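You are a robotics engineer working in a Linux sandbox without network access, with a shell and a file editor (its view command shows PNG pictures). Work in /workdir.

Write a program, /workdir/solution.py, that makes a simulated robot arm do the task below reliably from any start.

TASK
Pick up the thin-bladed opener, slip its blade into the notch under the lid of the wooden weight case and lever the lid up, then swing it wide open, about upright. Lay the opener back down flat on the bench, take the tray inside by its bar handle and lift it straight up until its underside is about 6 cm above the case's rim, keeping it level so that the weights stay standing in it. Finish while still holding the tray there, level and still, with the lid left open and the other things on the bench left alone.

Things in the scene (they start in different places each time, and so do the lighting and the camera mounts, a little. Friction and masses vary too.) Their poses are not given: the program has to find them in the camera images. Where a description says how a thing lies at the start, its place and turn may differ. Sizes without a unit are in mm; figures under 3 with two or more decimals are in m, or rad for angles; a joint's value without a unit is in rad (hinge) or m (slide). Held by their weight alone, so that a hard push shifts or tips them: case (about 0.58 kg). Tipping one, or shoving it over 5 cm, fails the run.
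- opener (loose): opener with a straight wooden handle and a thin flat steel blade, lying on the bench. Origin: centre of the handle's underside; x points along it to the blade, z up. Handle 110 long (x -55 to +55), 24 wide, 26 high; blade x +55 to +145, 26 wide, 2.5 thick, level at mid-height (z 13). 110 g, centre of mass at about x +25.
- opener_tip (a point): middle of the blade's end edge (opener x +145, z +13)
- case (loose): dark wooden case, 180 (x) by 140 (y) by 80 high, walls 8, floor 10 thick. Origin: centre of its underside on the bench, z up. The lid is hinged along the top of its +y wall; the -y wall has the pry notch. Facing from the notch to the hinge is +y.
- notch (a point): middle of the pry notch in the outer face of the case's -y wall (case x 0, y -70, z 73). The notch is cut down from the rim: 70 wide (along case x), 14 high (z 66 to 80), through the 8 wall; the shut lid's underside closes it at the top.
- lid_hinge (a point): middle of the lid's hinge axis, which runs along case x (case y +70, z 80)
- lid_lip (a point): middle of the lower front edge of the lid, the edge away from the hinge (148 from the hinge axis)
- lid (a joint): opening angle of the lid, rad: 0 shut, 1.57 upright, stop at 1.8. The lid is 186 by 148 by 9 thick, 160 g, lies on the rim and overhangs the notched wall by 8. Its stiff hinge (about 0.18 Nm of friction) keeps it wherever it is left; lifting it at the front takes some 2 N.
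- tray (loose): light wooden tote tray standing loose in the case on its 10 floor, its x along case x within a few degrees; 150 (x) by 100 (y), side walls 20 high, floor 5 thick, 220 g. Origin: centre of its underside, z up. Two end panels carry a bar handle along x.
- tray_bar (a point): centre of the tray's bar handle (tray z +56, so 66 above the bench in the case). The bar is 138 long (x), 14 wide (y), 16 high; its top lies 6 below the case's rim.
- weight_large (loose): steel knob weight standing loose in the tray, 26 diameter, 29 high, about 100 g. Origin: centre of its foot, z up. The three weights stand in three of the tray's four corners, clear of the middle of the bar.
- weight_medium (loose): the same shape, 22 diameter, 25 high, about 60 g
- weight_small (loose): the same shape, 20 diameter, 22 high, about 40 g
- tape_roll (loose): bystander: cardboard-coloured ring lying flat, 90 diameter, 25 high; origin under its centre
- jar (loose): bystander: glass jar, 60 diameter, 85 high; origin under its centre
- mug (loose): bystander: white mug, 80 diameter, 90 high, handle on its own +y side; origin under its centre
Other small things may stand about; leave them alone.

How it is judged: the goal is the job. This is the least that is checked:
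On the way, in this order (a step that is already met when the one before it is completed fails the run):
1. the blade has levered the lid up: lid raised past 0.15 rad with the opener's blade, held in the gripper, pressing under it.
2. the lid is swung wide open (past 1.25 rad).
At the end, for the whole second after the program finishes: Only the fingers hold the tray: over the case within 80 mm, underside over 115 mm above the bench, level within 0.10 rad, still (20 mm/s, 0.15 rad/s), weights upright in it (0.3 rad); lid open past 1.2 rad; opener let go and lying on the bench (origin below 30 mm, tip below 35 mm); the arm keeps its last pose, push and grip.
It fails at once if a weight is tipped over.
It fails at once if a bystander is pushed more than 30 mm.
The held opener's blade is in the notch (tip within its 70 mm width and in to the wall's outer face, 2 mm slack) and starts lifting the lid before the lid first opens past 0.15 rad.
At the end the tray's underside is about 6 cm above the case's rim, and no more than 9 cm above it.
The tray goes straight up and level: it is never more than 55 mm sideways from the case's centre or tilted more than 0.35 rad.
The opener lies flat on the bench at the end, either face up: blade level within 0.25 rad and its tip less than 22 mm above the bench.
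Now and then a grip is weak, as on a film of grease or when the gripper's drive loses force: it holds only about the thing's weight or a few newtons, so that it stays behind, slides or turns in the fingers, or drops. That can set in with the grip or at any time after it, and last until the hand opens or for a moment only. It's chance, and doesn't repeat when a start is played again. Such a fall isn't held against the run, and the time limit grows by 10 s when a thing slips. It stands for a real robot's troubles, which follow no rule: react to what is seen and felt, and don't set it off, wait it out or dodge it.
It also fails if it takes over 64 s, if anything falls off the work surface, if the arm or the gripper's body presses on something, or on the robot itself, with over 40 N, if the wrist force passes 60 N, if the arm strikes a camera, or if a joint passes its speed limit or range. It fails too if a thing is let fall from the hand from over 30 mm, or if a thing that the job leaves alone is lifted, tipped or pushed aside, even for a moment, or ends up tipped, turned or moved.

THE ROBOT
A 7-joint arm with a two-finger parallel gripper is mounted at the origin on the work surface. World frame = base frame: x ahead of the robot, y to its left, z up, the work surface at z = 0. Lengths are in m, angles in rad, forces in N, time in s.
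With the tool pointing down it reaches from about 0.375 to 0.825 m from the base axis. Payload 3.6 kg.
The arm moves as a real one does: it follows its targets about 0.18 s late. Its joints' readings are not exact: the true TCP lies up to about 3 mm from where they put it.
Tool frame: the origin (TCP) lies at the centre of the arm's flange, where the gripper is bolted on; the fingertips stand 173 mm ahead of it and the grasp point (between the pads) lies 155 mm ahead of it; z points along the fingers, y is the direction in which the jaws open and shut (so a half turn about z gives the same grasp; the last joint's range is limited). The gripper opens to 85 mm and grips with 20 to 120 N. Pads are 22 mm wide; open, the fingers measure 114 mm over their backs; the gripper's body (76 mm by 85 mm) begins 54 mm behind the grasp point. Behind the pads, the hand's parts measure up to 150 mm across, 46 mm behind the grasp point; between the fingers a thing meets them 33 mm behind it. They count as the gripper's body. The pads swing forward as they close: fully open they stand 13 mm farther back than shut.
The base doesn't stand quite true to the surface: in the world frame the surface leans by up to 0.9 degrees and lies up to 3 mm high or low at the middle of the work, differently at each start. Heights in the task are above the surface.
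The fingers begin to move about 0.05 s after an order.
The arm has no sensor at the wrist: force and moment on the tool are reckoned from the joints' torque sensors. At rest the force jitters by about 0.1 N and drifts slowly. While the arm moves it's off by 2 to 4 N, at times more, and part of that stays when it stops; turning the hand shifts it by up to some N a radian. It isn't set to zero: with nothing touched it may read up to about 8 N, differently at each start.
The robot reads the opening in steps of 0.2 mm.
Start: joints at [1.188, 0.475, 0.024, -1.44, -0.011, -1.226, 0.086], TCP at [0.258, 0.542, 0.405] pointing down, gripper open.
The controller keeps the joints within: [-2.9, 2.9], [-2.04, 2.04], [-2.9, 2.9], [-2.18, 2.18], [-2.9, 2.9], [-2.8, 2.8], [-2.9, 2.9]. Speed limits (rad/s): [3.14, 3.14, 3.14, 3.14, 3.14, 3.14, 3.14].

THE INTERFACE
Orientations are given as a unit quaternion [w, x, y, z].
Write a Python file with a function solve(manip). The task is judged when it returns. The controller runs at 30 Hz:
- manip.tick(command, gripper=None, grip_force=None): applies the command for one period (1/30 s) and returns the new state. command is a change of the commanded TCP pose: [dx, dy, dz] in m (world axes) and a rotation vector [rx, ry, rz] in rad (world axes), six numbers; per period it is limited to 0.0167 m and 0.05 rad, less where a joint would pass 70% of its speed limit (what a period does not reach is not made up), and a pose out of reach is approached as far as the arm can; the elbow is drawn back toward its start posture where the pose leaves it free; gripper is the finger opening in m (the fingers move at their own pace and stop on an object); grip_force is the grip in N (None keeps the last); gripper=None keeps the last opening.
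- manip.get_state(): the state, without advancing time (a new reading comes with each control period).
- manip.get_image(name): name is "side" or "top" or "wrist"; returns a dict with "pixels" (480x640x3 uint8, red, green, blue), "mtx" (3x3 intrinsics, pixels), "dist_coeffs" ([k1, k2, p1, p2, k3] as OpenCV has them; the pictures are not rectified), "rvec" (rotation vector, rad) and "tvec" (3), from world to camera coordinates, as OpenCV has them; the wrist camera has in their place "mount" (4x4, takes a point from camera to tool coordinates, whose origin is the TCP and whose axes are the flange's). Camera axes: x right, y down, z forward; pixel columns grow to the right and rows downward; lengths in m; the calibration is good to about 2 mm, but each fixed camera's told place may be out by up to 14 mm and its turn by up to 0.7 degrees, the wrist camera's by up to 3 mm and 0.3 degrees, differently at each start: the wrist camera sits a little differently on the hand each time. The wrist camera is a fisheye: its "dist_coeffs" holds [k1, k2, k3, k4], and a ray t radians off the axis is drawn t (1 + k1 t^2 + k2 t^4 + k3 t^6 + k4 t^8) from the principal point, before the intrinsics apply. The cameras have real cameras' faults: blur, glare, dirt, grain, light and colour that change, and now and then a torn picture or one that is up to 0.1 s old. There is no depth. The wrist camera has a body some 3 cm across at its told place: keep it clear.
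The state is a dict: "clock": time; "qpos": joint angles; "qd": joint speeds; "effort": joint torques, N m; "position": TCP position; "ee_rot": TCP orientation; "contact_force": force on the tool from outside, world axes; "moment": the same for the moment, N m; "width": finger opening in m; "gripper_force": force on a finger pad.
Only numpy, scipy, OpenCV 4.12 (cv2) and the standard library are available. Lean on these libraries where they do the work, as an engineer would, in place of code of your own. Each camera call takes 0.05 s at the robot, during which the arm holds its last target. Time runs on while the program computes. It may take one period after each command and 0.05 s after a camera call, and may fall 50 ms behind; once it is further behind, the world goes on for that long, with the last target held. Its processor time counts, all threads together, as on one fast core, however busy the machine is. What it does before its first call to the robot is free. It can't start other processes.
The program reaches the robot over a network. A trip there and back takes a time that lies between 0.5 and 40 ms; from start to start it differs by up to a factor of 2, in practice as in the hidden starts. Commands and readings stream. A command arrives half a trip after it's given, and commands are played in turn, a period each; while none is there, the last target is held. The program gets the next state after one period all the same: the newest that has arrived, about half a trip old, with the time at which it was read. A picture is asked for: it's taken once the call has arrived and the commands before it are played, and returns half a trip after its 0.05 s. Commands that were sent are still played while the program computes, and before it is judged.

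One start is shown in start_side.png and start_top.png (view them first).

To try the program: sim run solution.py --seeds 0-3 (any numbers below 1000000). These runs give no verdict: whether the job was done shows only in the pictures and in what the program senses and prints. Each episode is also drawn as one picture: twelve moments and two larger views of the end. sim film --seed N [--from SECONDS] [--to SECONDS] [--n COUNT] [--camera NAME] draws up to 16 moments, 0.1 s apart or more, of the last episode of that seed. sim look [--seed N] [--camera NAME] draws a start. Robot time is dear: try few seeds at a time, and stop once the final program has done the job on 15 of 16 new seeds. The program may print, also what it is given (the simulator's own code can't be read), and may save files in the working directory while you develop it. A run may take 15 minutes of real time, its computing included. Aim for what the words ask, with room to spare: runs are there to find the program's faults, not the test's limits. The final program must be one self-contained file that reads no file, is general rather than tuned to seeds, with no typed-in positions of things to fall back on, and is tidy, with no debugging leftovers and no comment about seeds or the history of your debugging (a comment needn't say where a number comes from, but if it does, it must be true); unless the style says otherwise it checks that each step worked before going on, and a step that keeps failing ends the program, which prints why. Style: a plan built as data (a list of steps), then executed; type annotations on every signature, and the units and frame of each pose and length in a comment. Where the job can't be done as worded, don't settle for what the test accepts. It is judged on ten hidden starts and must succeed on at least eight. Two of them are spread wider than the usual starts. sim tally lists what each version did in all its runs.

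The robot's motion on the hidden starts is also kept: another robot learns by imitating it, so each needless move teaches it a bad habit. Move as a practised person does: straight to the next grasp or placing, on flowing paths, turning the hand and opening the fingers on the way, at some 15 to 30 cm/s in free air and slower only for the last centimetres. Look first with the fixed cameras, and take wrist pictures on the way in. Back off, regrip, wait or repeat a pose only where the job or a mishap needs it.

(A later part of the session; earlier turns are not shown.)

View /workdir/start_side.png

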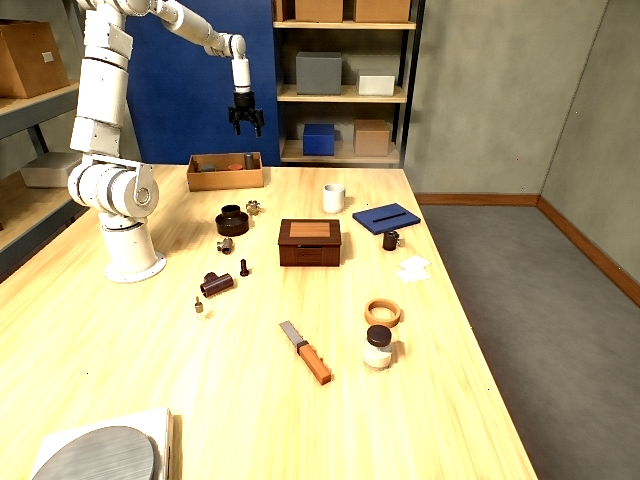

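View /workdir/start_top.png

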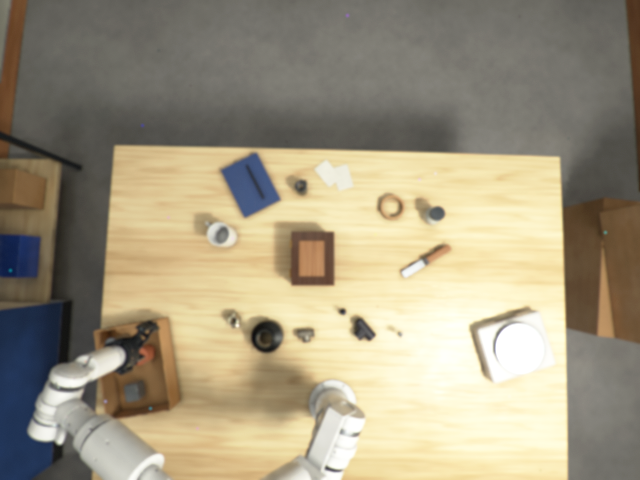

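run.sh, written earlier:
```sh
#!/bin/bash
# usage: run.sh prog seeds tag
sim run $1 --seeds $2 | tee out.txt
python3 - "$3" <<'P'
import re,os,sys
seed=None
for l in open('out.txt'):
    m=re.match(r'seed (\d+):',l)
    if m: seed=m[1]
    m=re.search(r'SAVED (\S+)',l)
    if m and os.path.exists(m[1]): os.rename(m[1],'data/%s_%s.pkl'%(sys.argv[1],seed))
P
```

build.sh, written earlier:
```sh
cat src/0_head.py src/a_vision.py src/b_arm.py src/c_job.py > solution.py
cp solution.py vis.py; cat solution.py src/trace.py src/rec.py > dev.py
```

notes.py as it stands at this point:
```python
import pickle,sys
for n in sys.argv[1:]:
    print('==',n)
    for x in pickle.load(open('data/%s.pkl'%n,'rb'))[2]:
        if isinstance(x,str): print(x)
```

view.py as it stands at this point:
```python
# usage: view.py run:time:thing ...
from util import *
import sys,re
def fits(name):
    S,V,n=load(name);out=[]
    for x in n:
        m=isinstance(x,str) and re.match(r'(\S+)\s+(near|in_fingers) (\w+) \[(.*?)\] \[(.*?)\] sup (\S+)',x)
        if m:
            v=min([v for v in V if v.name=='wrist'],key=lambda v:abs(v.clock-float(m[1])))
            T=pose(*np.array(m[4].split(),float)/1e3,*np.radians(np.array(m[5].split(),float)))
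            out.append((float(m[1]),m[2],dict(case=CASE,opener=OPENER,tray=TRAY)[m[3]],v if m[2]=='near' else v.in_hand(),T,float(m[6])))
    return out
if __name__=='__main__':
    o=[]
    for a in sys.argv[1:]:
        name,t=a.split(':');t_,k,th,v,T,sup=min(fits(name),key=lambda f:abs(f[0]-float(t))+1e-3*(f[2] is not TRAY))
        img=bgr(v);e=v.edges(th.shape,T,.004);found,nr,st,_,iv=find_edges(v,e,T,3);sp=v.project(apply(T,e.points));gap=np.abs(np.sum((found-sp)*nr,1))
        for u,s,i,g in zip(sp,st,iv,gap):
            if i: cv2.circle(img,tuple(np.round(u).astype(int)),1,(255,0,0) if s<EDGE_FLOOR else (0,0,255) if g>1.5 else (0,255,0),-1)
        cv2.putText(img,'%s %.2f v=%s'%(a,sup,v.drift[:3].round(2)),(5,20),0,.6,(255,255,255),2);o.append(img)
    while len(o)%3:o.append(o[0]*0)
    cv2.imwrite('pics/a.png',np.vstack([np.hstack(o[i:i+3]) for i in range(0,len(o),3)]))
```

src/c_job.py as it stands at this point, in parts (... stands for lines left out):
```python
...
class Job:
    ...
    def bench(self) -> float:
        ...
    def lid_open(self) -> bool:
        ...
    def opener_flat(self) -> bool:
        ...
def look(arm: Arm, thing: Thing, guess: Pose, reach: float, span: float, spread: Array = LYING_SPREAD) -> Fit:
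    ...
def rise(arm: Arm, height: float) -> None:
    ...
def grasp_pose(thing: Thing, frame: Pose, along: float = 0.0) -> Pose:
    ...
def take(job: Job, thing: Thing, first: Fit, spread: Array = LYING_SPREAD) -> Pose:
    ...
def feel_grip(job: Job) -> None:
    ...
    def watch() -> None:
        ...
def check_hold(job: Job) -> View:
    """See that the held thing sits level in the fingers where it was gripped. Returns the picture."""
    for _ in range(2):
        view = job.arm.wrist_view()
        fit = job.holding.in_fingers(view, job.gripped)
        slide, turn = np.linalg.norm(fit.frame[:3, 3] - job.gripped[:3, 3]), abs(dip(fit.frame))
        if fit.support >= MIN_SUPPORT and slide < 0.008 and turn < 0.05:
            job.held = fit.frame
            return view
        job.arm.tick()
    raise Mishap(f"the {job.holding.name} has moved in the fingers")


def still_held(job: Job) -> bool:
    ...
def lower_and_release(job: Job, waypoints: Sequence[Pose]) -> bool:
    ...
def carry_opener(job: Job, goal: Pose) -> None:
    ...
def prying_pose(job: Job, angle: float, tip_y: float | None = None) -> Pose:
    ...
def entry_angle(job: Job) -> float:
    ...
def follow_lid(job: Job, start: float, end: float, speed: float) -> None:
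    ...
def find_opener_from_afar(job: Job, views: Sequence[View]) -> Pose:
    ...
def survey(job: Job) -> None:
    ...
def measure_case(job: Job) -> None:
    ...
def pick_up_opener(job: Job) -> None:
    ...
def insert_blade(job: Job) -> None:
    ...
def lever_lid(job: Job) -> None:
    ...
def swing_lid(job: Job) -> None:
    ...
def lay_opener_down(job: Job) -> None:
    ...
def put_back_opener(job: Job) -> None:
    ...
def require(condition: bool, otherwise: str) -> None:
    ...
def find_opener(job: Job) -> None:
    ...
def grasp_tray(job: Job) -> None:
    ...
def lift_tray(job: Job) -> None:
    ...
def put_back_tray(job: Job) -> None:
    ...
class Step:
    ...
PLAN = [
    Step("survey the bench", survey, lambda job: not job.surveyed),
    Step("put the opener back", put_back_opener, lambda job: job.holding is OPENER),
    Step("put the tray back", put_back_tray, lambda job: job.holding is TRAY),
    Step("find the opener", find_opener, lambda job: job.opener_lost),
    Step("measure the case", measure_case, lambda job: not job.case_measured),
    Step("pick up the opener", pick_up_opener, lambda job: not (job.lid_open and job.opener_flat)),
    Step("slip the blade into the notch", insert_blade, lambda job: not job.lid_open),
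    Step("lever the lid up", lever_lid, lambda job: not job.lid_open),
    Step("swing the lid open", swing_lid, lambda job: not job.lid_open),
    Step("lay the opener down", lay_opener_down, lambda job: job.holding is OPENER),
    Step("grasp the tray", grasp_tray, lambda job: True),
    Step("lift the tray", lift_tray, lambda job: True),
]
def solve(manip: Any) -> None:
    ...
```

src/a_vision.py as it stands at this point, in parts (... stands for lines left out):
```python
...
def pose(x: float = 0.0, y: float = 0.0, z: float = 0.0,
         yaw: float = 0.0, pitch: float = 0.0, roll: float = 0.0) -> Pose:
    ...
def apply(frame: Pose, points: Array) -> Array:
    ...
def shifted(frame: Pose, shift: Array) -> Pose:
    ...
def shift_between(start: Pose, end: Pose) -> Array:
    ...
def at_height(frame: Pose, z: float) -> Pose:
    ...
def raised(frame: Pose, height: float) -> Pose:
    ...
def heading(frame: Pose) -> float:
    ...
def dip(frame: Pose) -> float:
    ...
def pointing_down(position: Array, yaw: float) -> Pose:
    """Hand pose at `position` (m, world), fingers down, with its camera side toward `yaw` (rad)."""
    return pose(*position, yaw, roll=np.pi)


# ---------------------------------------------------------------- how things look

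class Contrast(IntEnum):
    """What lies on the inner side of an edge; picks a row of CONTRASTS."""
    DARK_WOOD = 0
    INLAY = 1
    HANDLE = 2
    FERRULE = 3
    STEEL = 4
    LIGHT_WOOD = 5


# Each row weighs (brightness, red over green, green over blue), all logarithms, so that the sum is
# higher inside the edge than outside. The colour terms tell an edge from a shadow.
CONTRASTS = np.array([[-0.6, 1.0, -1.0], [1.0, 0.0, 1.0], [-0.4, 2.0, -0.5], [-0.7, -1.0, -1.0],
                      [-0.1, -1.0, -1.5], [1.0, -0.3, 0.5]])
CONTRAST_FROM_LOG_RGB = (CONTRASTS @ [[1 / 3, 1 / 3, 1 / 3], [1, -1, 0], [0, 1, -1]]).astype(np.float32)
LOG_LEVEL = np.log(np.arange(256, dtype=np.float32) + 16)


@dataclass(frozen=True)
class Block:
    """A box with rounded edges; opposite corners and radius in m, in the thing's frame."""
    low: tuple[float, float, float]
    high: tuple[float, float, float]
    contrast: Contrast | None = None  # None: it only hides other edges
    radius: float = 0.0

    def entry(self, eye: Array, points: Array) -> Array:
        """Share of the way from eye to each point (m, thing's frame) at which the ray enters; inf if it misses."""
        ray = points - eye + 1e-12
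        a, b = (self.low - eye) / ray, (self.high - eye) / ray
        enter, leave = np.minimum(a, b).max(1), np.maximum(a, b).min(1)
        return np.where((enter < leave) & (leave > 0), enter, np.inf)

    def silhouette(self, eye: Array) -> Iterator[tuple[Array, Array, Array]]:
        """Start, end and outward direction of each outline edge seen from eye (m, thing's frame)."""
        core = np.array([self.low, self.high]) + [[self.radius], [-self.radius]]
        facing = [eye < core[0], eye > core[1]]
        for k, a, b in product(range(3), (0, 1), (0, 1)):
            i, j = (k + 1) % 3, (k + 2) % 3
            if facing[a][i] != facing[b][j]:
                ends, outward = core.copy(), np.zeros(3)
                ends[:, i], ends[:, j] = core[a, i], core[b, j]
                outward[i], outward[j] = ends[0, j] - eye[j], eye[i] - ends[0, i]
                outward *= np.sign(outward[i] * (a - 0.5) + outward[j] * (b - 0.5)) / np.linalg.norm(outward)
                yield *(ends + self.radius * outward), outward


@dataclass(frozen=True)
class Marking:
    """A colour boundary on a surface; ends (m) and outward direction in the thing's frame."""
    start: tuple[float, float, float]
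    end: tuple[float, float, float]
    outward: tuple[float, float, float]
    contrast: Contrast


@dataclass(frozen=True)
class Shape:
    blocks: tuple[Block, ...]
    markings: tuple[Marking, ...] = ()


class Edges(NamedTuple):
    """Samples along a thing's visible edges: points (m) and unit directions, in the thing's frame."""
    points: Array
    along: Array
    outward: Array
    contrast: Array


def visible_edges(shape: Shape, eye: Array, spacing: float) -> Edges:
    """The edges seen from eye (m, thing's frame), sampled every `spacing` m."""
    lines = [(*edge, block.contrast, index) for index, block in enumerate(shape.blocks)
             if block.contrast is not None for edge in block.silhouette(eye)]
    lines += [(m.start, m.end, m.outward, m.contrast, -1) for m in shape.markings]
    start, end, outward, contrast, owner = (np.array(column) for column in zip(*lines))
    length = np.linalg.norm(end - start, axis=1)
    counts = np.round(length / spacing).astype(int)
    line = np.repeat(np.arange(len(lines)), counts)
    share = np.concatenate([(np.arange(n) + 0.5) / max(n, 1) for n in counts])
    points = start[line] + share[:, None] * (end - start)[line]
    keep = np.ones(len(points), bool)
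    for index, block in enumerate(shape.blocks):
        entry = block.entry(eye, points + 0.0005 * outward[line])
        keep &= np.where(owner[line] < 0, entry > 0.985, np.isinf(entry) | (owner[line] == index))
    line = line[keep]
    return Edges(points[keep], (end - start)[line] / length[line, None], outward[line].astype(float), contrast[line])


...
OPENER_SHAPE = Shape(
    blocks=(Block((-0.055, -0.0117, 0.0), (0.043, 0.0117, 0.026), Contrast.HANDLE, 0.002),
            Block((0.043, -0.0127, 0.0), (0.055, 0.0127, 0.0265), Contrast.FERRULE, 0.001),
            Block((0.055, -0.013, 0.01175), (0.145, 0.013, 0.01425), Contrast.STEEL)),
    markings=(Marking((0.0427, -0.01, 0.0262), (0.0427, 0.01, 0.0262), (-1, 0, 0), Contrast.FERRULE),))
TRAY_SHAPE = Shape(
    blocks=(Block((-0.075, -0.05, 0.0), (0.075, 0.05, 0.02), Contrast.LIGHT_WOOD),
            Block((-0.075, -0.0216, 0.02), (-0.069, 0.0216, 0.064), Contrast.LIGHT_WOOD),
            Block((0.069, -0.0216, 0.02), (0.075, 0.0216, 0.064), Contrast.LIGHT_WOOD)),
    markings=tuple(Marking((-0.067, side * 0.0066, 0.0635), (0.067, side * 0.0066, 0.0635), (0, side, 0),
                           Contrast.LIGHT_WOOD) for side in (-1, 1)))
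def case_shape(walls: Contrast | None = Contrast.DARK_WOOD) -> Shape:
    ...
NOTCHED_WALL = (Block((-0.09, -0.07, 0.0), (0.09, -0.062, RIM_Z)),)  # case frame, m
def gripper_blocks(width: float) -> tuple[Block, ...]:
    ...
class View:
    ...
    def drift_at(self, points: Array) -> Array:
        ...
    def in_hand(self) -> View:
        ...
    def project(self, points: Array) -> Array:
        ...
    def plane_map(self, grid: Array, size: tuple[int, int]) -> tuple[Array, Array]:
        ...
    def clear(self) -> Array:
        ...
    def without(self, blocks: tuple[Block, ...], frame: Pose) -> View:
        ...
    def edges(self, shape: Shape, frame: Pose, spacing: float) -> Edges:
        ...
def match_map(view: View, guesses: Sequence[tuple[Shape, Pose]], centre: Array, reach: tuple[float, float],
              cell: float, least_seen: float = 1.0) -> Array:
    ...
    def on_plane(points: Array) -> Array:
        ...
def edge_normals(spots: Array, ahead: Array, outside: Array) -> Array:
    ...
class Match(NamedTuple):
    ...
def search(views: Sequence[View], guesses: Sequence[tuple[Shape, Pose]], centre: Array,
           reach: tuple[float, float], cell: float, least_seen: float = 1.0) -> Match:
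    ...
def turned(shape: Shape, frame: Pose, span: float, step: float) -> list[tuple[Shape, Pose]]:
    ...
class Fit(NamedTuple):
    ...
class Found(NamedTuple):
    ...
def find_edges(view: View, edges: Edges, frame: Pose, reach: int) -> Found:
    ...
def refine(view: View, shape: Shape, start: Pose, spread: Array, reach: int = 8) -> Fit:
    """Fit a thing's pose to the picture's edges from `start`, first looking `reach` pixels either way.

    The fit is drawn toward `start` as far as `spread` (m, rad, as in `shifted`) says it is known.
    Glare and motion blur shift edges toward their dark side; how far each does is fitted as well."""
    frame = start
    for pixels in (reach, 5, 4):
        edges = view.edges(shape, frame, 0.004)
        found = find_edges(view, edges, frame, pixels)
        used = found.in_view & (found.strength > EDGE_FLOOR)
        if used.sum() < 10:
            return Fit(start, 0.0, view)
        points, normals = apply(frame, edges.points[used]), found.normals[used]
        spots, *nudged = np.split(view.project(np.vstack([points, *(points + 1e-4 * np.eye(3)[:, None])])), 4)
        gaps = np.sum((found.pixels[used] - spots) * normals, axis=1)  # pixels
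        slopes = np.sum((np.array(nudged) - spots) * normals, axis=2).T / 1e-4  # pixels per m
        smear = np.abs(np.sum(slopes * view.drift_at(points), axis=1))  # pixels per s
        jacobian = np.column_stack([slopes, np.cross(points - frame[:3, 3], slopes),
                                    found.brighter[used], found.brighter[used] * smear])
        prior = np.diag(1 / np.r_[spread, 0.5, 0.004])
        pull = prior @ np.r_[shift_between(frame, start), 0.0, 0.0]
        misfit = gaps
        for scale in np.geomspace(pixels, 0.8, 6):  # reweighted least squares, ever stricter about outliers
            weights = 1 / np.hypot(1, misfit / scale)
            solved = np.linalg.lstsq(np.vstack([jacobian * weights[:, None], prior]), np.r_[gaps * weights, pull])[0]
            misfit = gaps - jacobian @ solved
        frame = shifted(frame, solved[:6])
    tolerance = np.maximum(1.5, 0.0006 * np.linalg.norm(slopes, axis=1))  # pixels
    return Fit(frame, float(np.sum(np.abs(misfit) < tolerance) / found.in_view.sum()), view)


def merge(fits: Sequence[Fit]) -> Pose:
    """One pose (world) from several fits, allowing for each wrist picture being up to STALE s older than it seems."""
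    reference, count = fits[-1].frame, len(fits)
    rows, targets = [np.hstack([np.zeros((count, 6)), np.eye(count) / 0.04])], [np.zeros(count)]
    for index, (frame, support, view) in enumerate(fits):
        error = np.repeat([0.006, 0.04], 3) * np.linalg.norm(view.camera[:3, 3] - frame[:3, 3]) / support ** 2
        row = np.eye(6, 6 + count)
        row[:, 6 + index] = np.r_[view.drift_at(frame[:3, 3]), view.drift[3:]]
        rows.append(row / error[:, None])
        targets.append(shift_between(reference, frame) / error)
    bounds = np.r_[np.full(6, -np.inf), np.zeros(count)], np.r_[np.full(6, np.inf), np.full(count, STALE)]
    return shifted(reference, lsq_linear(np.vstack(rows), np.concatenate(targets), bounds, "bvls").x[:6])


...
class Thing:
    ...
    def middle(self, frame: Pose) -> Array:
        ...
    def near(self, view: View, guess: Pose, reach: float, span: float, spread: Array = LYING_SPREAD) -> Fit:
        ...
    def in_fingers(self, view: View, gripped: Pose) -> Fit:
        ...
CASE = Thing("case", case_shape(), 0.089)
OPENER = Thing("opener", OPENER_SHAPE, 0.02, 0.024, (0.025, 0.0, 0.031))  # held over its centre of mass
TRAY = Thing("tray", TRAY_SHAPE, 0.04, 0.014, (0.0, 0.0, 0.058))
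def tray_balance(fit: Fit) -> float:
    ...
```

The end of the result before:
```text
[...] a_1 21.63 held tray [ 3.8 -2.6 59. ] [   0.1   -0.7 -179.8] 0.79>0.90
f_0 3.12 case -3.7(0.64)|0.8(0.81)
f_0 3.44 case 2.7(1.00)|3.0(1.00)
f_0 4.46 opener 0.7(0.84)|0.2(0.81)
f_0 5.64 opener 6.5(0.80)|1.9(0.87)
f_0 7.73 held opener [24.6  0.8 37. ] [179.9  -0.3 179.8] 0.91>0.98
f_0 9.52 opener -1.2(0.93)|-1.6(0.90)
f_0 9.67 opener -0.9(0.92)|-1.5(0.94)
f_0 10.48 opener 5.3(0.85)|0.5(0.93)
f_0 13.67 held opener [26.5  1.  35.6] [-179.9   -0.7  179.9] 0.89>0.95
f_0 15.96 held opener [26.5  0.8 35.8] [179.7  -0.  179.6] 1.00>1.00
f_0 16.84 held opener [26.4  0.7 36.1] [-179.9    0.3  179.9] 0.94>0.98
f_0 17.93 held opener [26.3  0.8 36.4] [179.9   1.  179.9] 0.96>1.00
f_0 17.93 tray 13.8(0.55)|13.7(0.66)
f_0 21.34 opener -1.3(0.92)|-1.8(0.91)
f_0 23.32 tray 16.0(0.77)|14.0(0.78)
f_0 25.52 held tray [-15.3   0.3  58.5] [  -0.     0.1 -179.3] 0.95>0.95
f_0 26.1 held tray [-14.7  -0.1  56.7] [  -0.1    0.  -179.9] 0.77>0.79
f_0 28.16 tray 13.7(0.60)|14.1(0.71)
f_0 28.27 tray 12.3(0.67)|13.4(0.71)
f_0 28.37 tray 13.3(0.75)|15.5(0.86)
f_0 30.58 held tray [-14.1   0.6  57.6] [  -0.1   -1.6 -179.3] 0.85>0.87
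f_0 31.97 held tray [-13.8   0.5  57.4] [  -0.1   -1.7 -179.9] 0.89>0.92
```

```bash
cd /workdir; sed -i 's/if fit.support >= MIN_SUPPORT and slide < 0.008/if fit.support >= 0.4 and slide < 0.008/' src/c_job.py; sh build.sh; cat > summ.py <<'E'
import pickle,sys,re,numpy as np
for n in sys.argv[1:]:
    N=pickle.load(open('data/%s.pkl'%n,'rb'))[2];o=[]
    for x in N:
        if not isinstance(x,str): continue
        m=re.match(r'(\S+)\s+(near|in_fingers) (\w+) \[(.*?)\] \[(.*?)\] sup (\S+)',x)
        if m: p=m[4].split();o.append('%s%s:%s z%s%s'%('h' if m[2][0]=='i' else '',m[3][0],m[6][1:] if m[6][0]=='0' else '1',p[2],'/'+m[5].split()[1] if m[2][0]=='i' else ''))
        elif 'balance' in x or '!!' in x or 'FAULT' in x: o.append(' '.join(x.split()[1:]))
    print(n,' | '.join(o))
E
./run.sh dev.py 4-9 b | grep -v 'SAVED\|printed:'; python3 summ.py b_{4..9}
```

```text
seed 4: ran (25.26 s, 0.33 s of it while the program computed)
  peaks (forces smoothed over 0.04 s; joint_speed as a share of its limit): {'wrist_N': 20.58, 'joint_speed': 0.38}
    Done: the lid is open, the opener laid down and the tray held above the case.
    BUZZ 0.10 
seed 5: ran (32.57 s, 0.31 s of it while the program computed)
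  peaks (forces smoothed over 0.04 s; joint_speed as a share of its limit): {'wrist_N': 15.42, 'joint_speed': 0.47}
    Trouble in 'slip the blade into the notch': the opener has moved in the fingers.
    Done: the lid is open, the opener laid down and the tray held above the case.
    BUZZ 0.09 
seed 6: ran (37.78 s, 0.6 s of it while the program computed)
  peaks (forces smoothed over 0.04 s; joint_speed as a share of its limit): {'wrist_N': 19.59, 'joint_speed': 0.34}
    Trouble in 'swing the lid open': the opener has moved in the fingers.
    Done: the lid is open, the opener laid down and the tray held above the case.
    BUZZ 0.27 
seed 7: ran (22.53 s, 0.29 s of it while the program computed)
  peaks (forces smoothed over 0.04 s; joint_speed as a share of its limit): {'wrist_N': 16.05, 'joint_speed': 0.48}
    Done: the lid is open, the opener laid down and the tray held above the case.
    BUZZ 0.21 
seed 8: ran (25.78 s, 0.33 s of it while the program computed)
  peaks (forces smoothed over 0.04 s; joint_speed as a share of its limit): {'wrist_N': 13.93, 'joint_speed': 0.31}
    Done: the lid is open, the opener laid down and the tray held above the case.
    BUZZ 0.16 
seed 9: ran (24.01 s, 0.22 s of it while the program computed)
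  peaks (forces smoothed over 0.04 s; joint_speed as a share of its limit): {'wrist_N': 8.59, 'joint_speed': 0.4}
    Done: the lid is open, the opener laid down and the tray held above the case.
    BUZZ 0.13 
seed 4 drawn, picture: /workdir/pics/film_37_4.png
seed 5 drawn, picture: /workdir/pics/film_37_5.png
seed 6 drawn, picture: /workdir/pics/film_37_6.png
seed 7 drawn, picture: /workdir/pics/film_37_7.png
seed 8 drawn, picture: /workdir/pics/film_37_8.png
seed 9 drawn, picture: /workdir/pics/film_37_9.png
6 run
b_4 c:.94 z-0.7 | c:1 z-0.2 | o:.83 z3.1 | o:.97 z-0.3 | ho:1 z31./-0.7 | ho:1 z31.1/-0.8 | ho:1 z31.1/-0.7 | ho:1 z31.5/-0.4 | t:.90 z9.3 | o:.95 z0.1 | t:.91 z11.1 | balance 8.6 | ht:.97 z56./-0.8 | ht:.88 z59.1/-0.8
b_5 c:.98 z-0.2 | c:.98 z0.4 | o:.77 z4.5 | o:.91 z-14.6 | ho:1 z37.3/-0.4 | ho:1 z37.4/-0.4 | !! the opener has moved in the fingers | ho:1 z37.5/-0.5 | o:.94 z-9.3 | o:.97 z-8.9 | o:.94 z-7.3 | ho:1 z32./-0.1 | ho:.98 z31.9/-0.4 | ho:.98 z32.3/0.1 | ho:.98 z32.5/0.3 | t:.93 z10.4 | o:.96 z-2.4 | t:.93 z12.1 | balance -4.5 | ht:.97 z56.4/0.3 | ht:.96 z57.7/0.2
b_6 c:.94 z4. | c:1 z5. | o:.95 z7.5 | o:.92 z5.4 | ho:1 z34./-0.4 | ho:.80 z34.6/0. | ho:.88 z37./7.9 | ho:.93 z37./8.4 | !! the opener has moved in the fingers | ho:.90 z37.1/9.9 | o:.76 z13. | o:.51 z1. | o:.80 z7.7 | o:.61 z3.4 | ho:1 z36.6/-0.5 | ho:.81 z37.2/-0. | ho:.84 z36.9/-0.2 | ho:.86 z38.9/12.3 | ho:.79 z37./0. | t:.92 z14.4 | o:.79 z6. | t:.88 z15.2 | balance 9.0 | ht:.93 z57.6/-0.6 | ht:.87 z58.5/-0.5
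b_7 c:1 z1.8 | c:.92 z2.6 | o:.95 z5.4 | o:.97 z-4.7 | ho:1 z37.9/-0.7 | ho:.98 z37.5/-1. | ho:.95 z38.1/-0.5 | ho:.88 z38.2/-0.3 | t:.89 z12.9 | o:.93 z-3.3 | t:.87 z11.5 | balance 8.4 | ht:.97 z55.4/-0.1 | ht:.97 z55.8/-0.3
b_8 c:.99 z-0.5 | c:1 z-0.2 | o:.89 z0.9 | o:.95 z-1. | ho:1 z30.4/-0.7 | ho:1 z30.3/-0.8 | ho:1 z30.4/-0.7 | ho:.97 z30.9/-0.1 | t:.83 z10.4 | o:.95 z-1.7 | t:.94 z11.6 | balance -2.8 | ht:.79 z57./-0.2 | ht:.74 z57.3/0.
b_9 c:.96 z-0.5 | c:1 z-0.5 | o:.92 z-3. | o:.98 z1.6 | ho:1 z30.4/-0.4 | ho:.98 z30./-0.7 | ho:1 z30.4/-0.3 | ho:.98 z31./0.2 | t:.89 z8.4 | o:.99 z14.7 | t:.78 z4.7 | balance 13.4 | ht:.94 z55.5/0.2 | ht:.89 z55.8/0.4
```

```bash
cd /workdir; python3 notes.py b_5 b_6 | cut -c1-110 | head -60; python3 view.py b_5:3.7 b_5:5 b_7:4 $(python3 - <<'E'
from view import *
F=fits('b_6');print(*['b_6:%.2f'%F[i][0] for i in(5,6,8,9,10,11,12,15,16)])
E
)
```

View /workdir/pics/a.png

```text
== b_5
0.00 survey the bench
0.15 measure the case
2.31     near case [528.4 248.2  -0.2] [ 4.6 -0.1  0.2] sup 0.98
2.59     near case [529.4 246.9   0.4] [ 4.5 -0.2  0.3] sup 0.98
2.59 pick up the opener
4.14     near opener [ 551.8 -243.4    4.5] [179.  -0.  -0.] sup 0.77
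5.29     near opener [ 551.7 -248.6  -14.6] [179.6  -0.   -0.1] sup 0.91
6.66 slip the blade into the notch
8.64     in_fingers opener [25.   0.7 37.3] [-180.    -0.4  179.8] sup 1.00
8.76     in_fingers opener [24.9  0.8 37.4] [180.   -0.4 179.8] sup 1.00
8.79 !! the opener has moved in the fingers
8.79 put the opener back
9.18     in_fingers opener [24.9  0.8 37.5] [-179.9   -0.5  179.9] sup 1.00
12.56     near opener [ 554.5 -243.3   -9.3] [176.3  -0.   -0. ] sup 0.94
12.56 pick up the opener
12.71     near opener [ 554.5 -242.9   -8.9] [176.3  -0.1  -0.1] sup 0.97
13.56     near opener [ 554.5 -243.3   -7.3] [176.2  -0.2  -0.1] sup 0.94
14.82 slip the blade into the notch
16.81     in_fingers opener [26.   0.8 32. ] [179.9  -0.1 179.8] sup 1.00
18.48 lever the lid up
19.16     in_fingers opener [26.1  0.8 31.9] [180.   -0.4 179.7] sup 0.98
19.16 swing the lid open
20.04     in_fingers opener [26.   0.8 32.3] [179.9   0.1 179.9] sup 0.98
21.13     in_fingers opener [25.9  0.9 32.5] [179.9   0.3 179.9] sup 0.98
21.13     near tray [523.8 245.1  10.4] [ 2.2 -0.1  0.4] sup 0.93
21.13 lay the opener down
25.05     near opener [ 552.6 -244.    -2.4] [177.5  -0.   -0.2] sup 0.96
25.05 grasp the tray
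27.57     near tray [525.6 243.9  12.1] [ 2.3 -0.1  0.5] sup 0.93
27.57     balance -4.5
28.93 lift the tray
29.75     in_fingers tray [ 5.4  0.4 56.4] [   0.1    0.3 -179.9] sup 0.97
31.13     in_fingers tray [ 5.2 -0.  57.7] [   0.2    0.2 -179.9] sup 0.96
== b_6
0.00 survey the bench
0.16 measure the case
3.23     near case [517.3 -20.9   4. ] [-13.3   0.    0.1] sup 0.94
3.57     near case [520.7 -34.7   5. ] [-12.8   0.1   0.2] sup 1.00
3.57 pick up the opener
3.86     near opener [ 539.4 -200.6    7.5] [-167.6    0.    -0.1] sup 0.95
5.02     near opener [ 540.  -200.8    5.4] [-167.2   -0.     0. ] sup 0.92
6.35 slip the blade into the notch
8.85     in_fingers opener [22.9  0.9 34. ] [-179.9   -0.4  179.9] sup 1.00
10.45 lever the lid up
11.11     in_fingers opener [22.8  0.8 34.6] [179.8   0.  180. ] sup 0.80
11.11 swing the lid open
12.06     in_fingers opener [20.9  0.8 37. ] [ 178.3    7.9 -180. ] sup 0.88
12.23     in_fingers opener [20.8  1.  37. ] [ 178.1    8.4 -179.9] sup 0.93
12.32 !! the opener has moved in the fingers
12.32 put the opener back
12.72     in_fingers opener [20.5  0.6 37.1] [178.5   9.9 179.9] sup 0.90
17.89     near opener [ 537.6 -196.5   13. ] [-167.7   -0.     0. ] sup 0.76
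17.89 pick up the opener
17.98     near opener [ 538.5 -202.4    1. ] [-170.9   -0.    -0. ] sup 0.51
18.12     near opener [ 538.  -194.9    7.7] [-167.3   -0.    -0. ] sup 0.80
18.94     near opener [ 537.4 -197.     3.4] [-168.2   -0.     0. ] sup 0.61
20.27 slip the blade into the notch
22.77     in_fingers opener [26.   0.9 36.6] [-179.9   -0.5 -179.8] sup 1.00
24.40 lever the lid up
```

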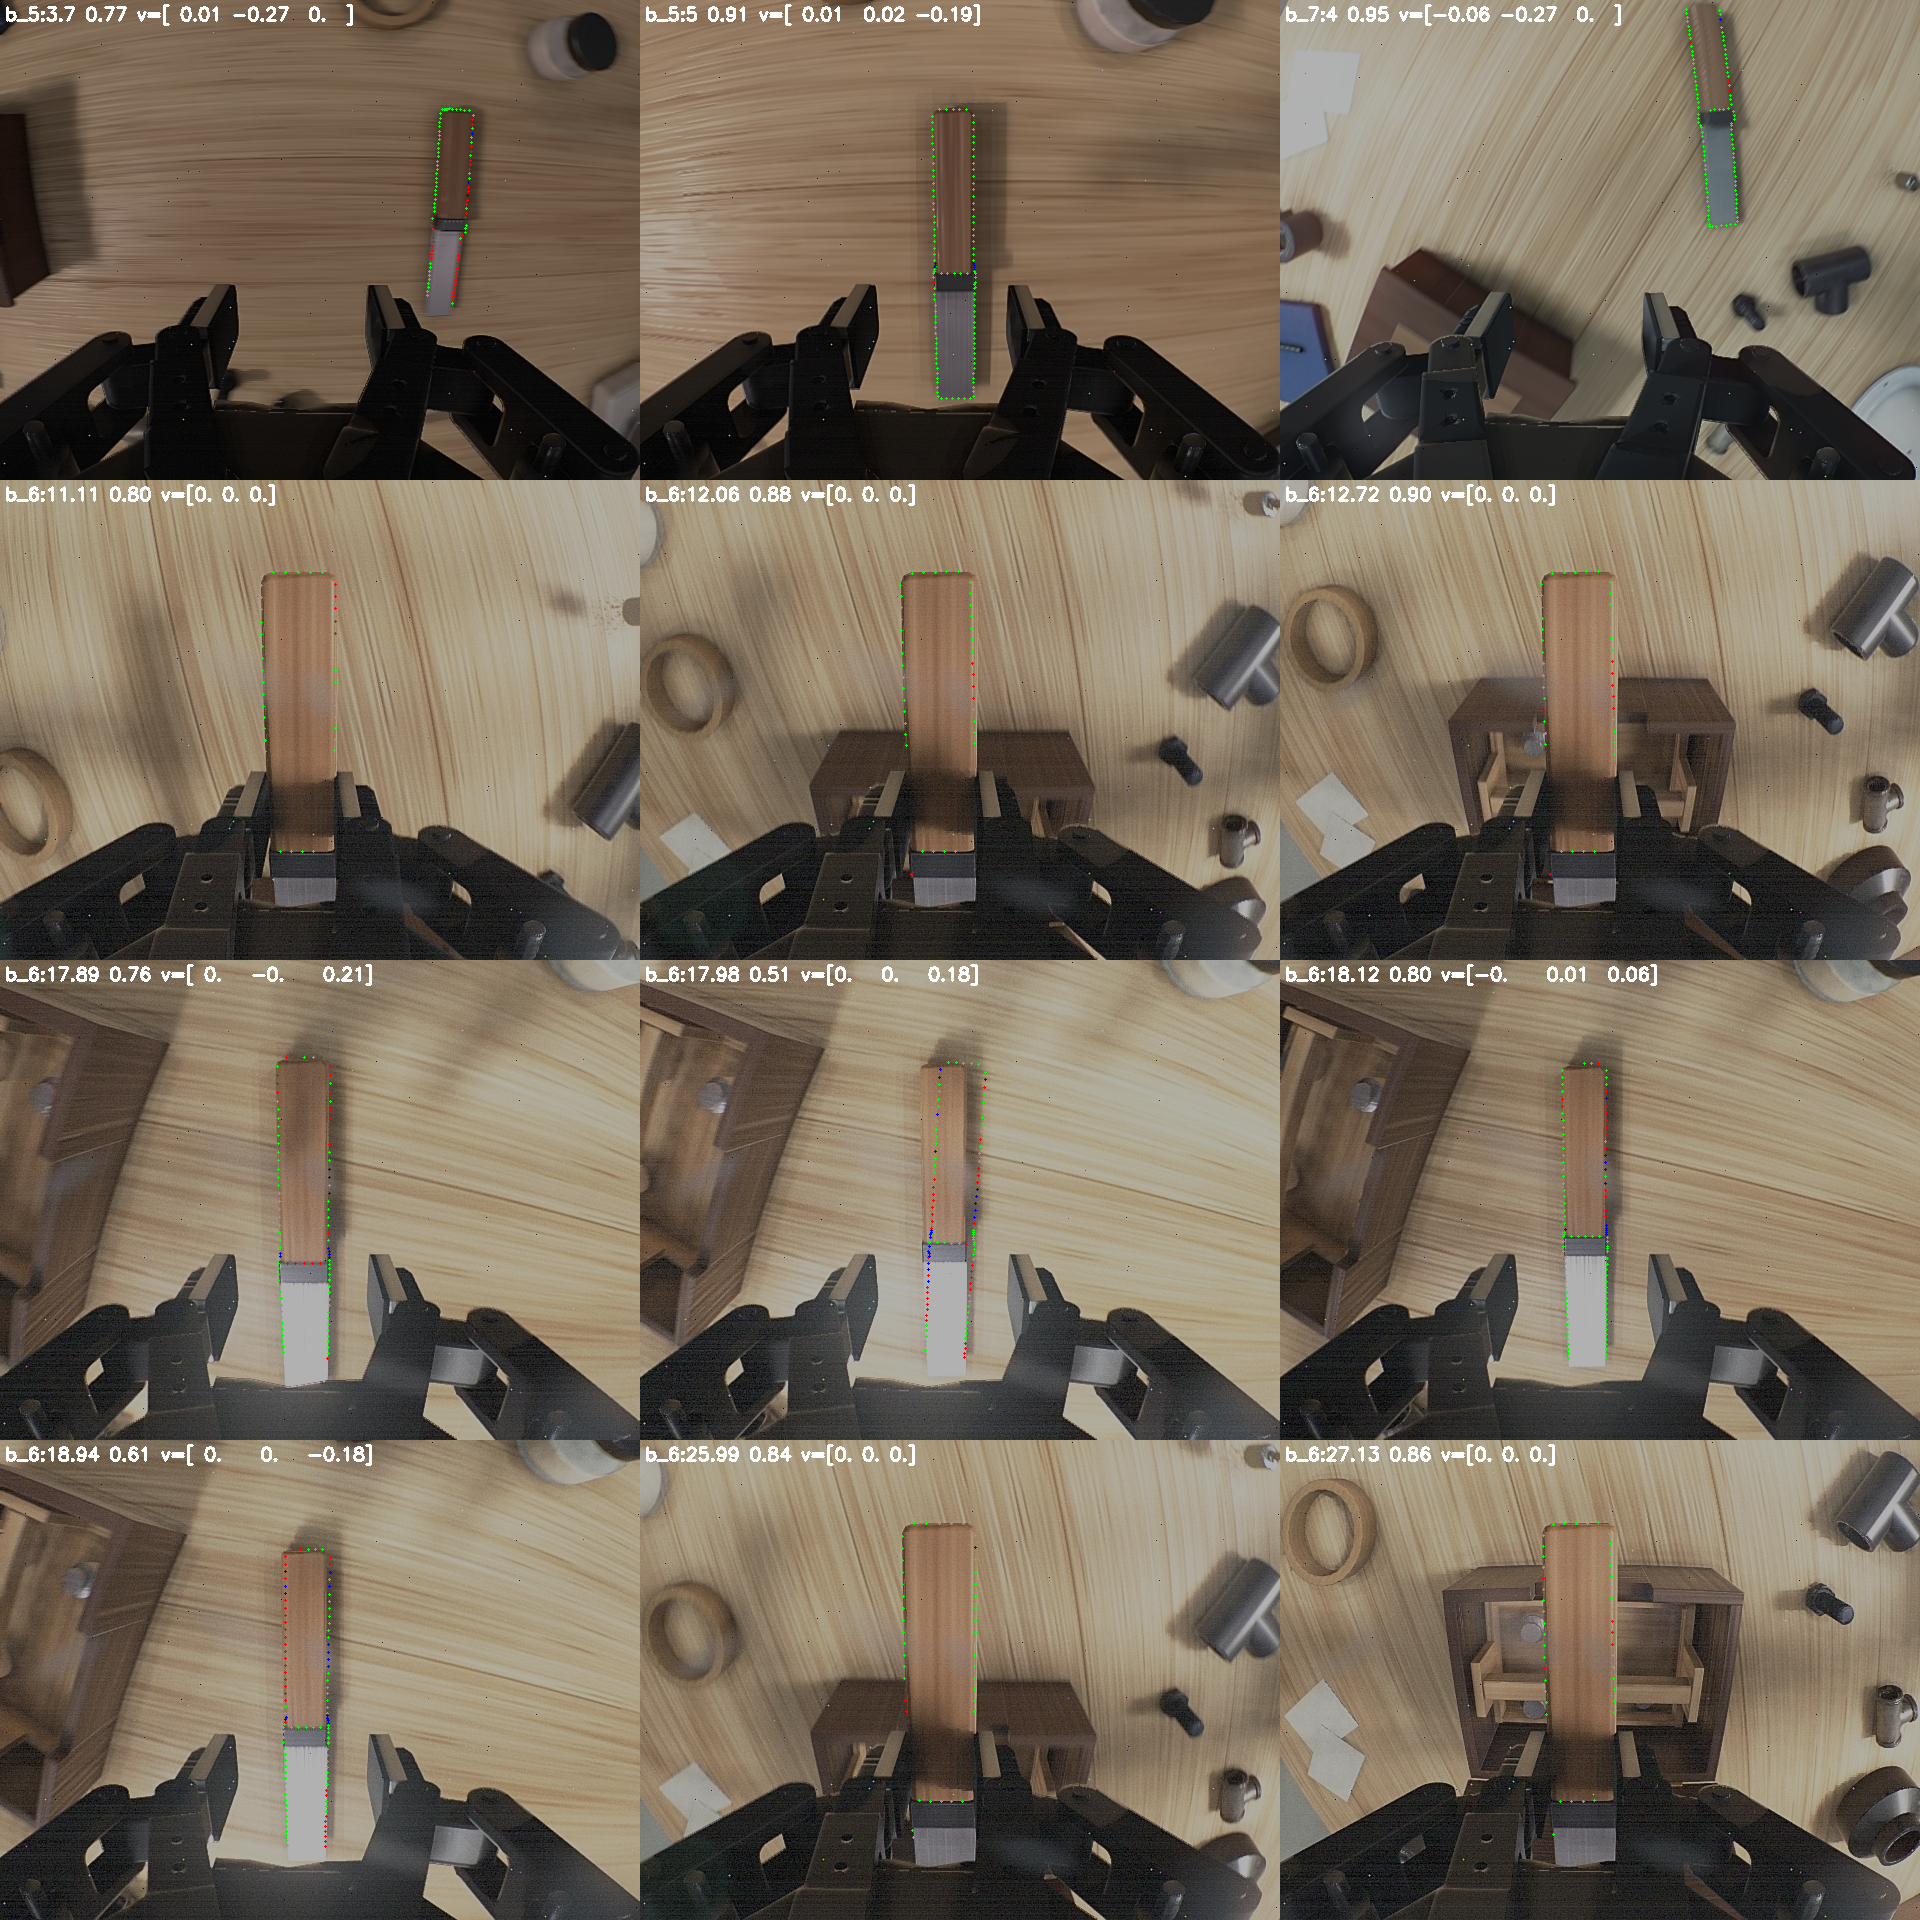

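```bash
cd /workdir; cp vis.py vis_old.py; python3 - <<'E'
def rep(a,b):
    global s
    assert a in s,a
    s=s.replace(a,b)
s=open('src/a_vision.py').read()
rep("    contrast: Array\n","    contrast: Array\n    line: Array  # which straight edge each sample belongs to\n")
rep("outward[line].astype(float), contrast[line])","outward[line].astype(float),\n                 contrast[line], line)")
i=s.index("        jacobian = np.column_stack");j=s.index("def merge(")
s=s[:i]+'''        scale = np.linalg.norm(slopes, axis=1)  # pixels per m
        lines = edges.line[used, None] == np.unique(edges.line[used])
        # Every unknown is counted in multiples of how well it is known beforehand.
        rigid = np.column_stack([slopes, np.cross(points - frame[:3, 3], slopes)]) * spread
        bleed = found.brighter[used, None] * np.column_stack([np.full_like(smear, 0.5), 0.004 * smear])
        offsets = lines * np.sqrt(P[0] ** 2 + (P[1] * scale) ** 2 + (P[2] * smear) ** 2)[:, None]
        jacobian = np.hstack([rigid, bleed, offsets])
        prior = np.eye(jacobian.shape[1])
        pull = prior[:, :6] @ (shift_between(frame, start) / spread)
        misfit = gaps
        for outlier in np.geomspace(pixels, 0.8, 6):  # reweighted least squares, ever stricter
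            weights = 1 / np.hypot(1, misfit / outlier)
            solved = np.linalg.lstsq(np.vstack([jacobian * weights[:, None], prior]), np.r_[gaps * weights, pull])[0]
            misfit = gaps - jacobian @ solved
        frame = shifted(frame, solved[:6] * spread)
    misfit += offsets @ (solved[8:] - np.clip(solved[8:], -2, 2))
    return Fit(frame, float(np.sum(np.abs(misfit) < 1.5) / found.in_view.sum()), view)


'''+s[j:]
rep("""how far each does is fitted as well.""","""how far each does is fitted as well,
    and so is a small offset of each straight edge, for bevels and shadows.""")
open('src/a_vision.py','w').write(s)
E
sh build.sh; cat > ev.py <<'E'
from view import *
import vis,vis_old as O,glob
def old(v): return O.View(v.picture,v.camera,v.hand,v.width,v.drift)
D=[];C=[]
for name in ['a_1','f_0']+['b_%d'%i for i in range(4,10)]:
    F=fits(name);N=[x for x in load(name)[2] if isinstance(x,dict) and x['step'].startswith('pick')]
    h=[f for f in F if f[1]=='in_fingers'][0];T=N[0]['hand']@h[4]
    D.append((name,[f[3] for f in F if f[2] is OPENER and f[1]=='near'][:2],T,[f[3] for f in F if f[2] is OPENER and f[1]=='near' and f[0]>N[0]['t']],[f[3] for f in F if f[2] is OPENER and f[1]=='in_fingers' and f[0]<(N[1]['t'] if len(N)>1 else 99)],h[4]));C.append([(f[3],f[4]) for f in F if f[2] is CASE])
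for name in('t1_20','t1_21','t1_22','t2_22','t2_23'):
    S,V,n=load(name);W=[v for v in V if v.name=='wrist'];case,op,held=n[1];h=O.OPENER.in_fingers(old(W[4]),held).frame
    D.append((name,W[2:4],op@np.linalg.inv(held)@h,[],W[4:-2],h));C.append([(v,case) for v in W[:2]])
def run(tag,mod,cv):
    e1=[];e2=[];su=[];pit=[];lat=[];hs=[]
    for name,vs,T,later,H,h in D:
        g=pose(*T[:2,3]+.004,0,heading(T)+.02);f=[mod.OPENER.near(cv(v),g,.03,.08) for v in vs]
        e1.append((f[0].frame[2,3]-T[2,3])*1e3);e2.append((mod.merge(f)[2,3]-T[2,3])*1e3);su+=[x.support for x in f]+[mod.OPENER.near(cv(v),g,.03,.08).support for v in later]
        lat.append((np.linalg.inv(T)@f[1].frame)[1,3]*1e3)
        hh=shifted(h,np.zeros(6));hh[:3,:3]=pose(0,0,0,np.pi,0,np.pi)[:3,:3]
        r=[mod.refine(cv(v if v.hand[0,3]==0 else v.in_hand()),mod.OPENER.shape,hh,HELD_SPREAD,12) for v in H];pit.append(np.ptp([apply(x.frame,TIP)[2]*1e3 for x in r]));hs+=[x.support for x in r]
    dc=[np.diff([mod.CASE.near(cv(v),T,.03,.04).frame[2,3]*1e3 for v,T in c])[0] for c in C]
    print(tag,'\n first',np.round(e1,1),'\n merged',np.round(e2,1),'sd %.1f'%np.std(e2),'\n lat',np.round(lat,1),'\n sup',np.sort(su)[:6],np.mean(su).round(2),'held sup',np.sort(hs)[:5],'tip ptp',np.round(pit,1),'\n case dz',np.round(dc,1))
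if __name__=='__main__':
  run('old',O,old)
  for P in((.3,.0002,.003),(.4,.0003,.006)):
    for hc in([-.4,2,-.5],[-.15,2.2,-.3]):
        vis.P=P;vis.CONTRAST_FROM_LOG_RGB[2]=np.array(hc)@[[1/3,1/3,1/3],[1,-1,0],[0,1,-1]];run(str((P,hc)),vis,lambda v:v)
E
OPENBLAS_NUM_THREADS=1 python3 ev.py
```

```text
old 
 first [ 1.2  1.7  2.5 13.   4.7  8.8  2.4 -2.8 -1.3  0.3 -1.8 -2.1 -0.1] 
 merged [ 1.1  3.   2.   8.2  4.5  7.6  2.   0.7  0.1 -0.1  0.5 -3.1 -1.4] sd 3.1 
 lat [ 2.7  0.   2.4 -0.8  0.1  0.  -0.1 -2.   0.1 -0.8 -0.1 -0.4  0.5] 
 sup [0.55 0.75 0.77 0.78 0.8  0.8 ] 0.9 held sup [0.72 0.75 0.8  0.8  0.88] tip ptp [0.8 0.  0.6 0.4 1.  1.1 1.2 1.3 0.8 1.4 0.9 1.1 1.4] 
 case dz [ 1.2  2.2  0.5  0.6  0.9  0.8  0.3  0.   0.5 -0.1  0.4  0.5  1.5]
((0.3, 0.0002, 0.003), [-0.4, 2, -0.5]) 
 first [ 0.2 -0.9 -0.7  0.7  2.4  5.3  2.8 -5.1 -1.5 -0.2 -2.  -2.3 -1.6] 
 merged [ 0.2  1.7 -0.6 -0.2  2.4  4.4  2.5 -0.4  0.2 -0.4  0.4 -3.1 -2.1] sd 1.9 
 lat [ 2.7 -0.   2.3 -0.8  0.1  0.1 -0.2 -1.9 -0.1 -0.8 -0.  -0.4  0.4] 
 sup [0.62 0.81 0.83 0.86 0.86 0.88] 0.93 held sup [0.72 0.76 0.81 0.82 0.82] tip ptp [0.4 0.  0.9 0.4 0.7 0.3 0.3 0.4 0.4 0.3 0.5 0.6 1.6] 
 case dz [ 0.7  4.3  0.1  0.5  0.8  0.6  0.1  0.4  0.7 -0.3  0.3  0.4  1.2]
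((0.3, 0.0002, 0.003), [-0.15, 2.2, -0.3]) 
 first [-0.4 -1.  -1.  -1.   1.4  4.8  3.  -5.9 -1.6 -0.8 -2.2 -2.7 -1.5] 
 merged [-0.3  1.7 -0.8 -1.8  1.3  4.1  2.6 -0.7  0.1 -1.   0.1 -3.4 -2. ] sd 1.9 
 lat [ 2.7 -0.   2.3 -0.8 -0.1  0.1 -0.2 -1.9 -0.1 -0.8 -0.1 -0.4  0.3] 
 sup [0.86 0.87 0.89 0.89 0.91 0.91] 0.95 held sup [0.75 0.78 0.79 0.82 0.85] tip ptp [0.4 0.  0.1 0.3 0.7 0.3 0.3 0.4 0.4 0.3 0.5 0.5 1.6] 
 case dz [ 0.7  4.3  0.1  0.5  0.8  0.6  0.1  0.4  0.7 -0.3  0.3  0.4  1.2]
((0.4, 0.0003, 0.006), [-0.4, 2, -0.5]) 
 first [ 0.2 -0.9 -1.9 -0.2  1.9  4.9  3.4 -5.4 -2.3 -0.7 -2.  -2.3 -1.4] 
 merged [ 0.2  1.5 -0.9 -1.1  2.3  4.1  3.1 -0.5 -0.1 -0.9  0.3 -3.1 -1.9] sd 2.0 
 lat [ 2.7  0.   2.2 -0.8  0.2  0.1 -0.3 -1.9 -0.2 -0.8 -0.  -0.4  0.3] 
 sup [0.62 0.85 0.86 0.87 0.87 0.89] 0.94 held sup [0.68 0.76 0.81 0.82 0.85] tip ptp [0.4 0.  0.2 0.3 0.4 0.2 0.2 0.5 0.3 0.4 0.5 0.5 1.7] 
 case dz [ 0.4  4.4 -0.1  0.7  0.8  0.6  0.   0.4  0.8 -1.1  0.2  0.3  1.1]
((0.4, 0.0003, 0.006), [-0.15, 2.2, -0.3]) 
 first [-0.4 -1.1 -2.4 -1.4  1.   3.8  4.  -5.8 -2.1 -1.  -2.2 -2.7 -1.4] 
 merged [-0.4  1.5 -1.1 -2.2  0.9  3.2  3.6 -0.8  0.2 -1.2  0.1 -3.4 -1.9] sd 1.9 
 lat [ 2.7 -0.   2.2 -0.8 -0.   0.1 -0.3 -1.9 -0.2 -0.8 -0.  -0.4  0.3] 
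 sup [0.86 0.87 0.88 0.88 0.9  0.91] 0.95 held sup [0.66 0.75 0.83 0.85 0.87] tip ptp [0.4 0.  0.1 0.3 0.4 0.2 0.2 0.3 0.3 0.3 0.4 0.4 1.7] 
 case dz [ 0.4  4.4 -0.1  0.7  0.8  0.6  0.   0.4  0.8 -1.1  0.2  0.3  1.1]
```

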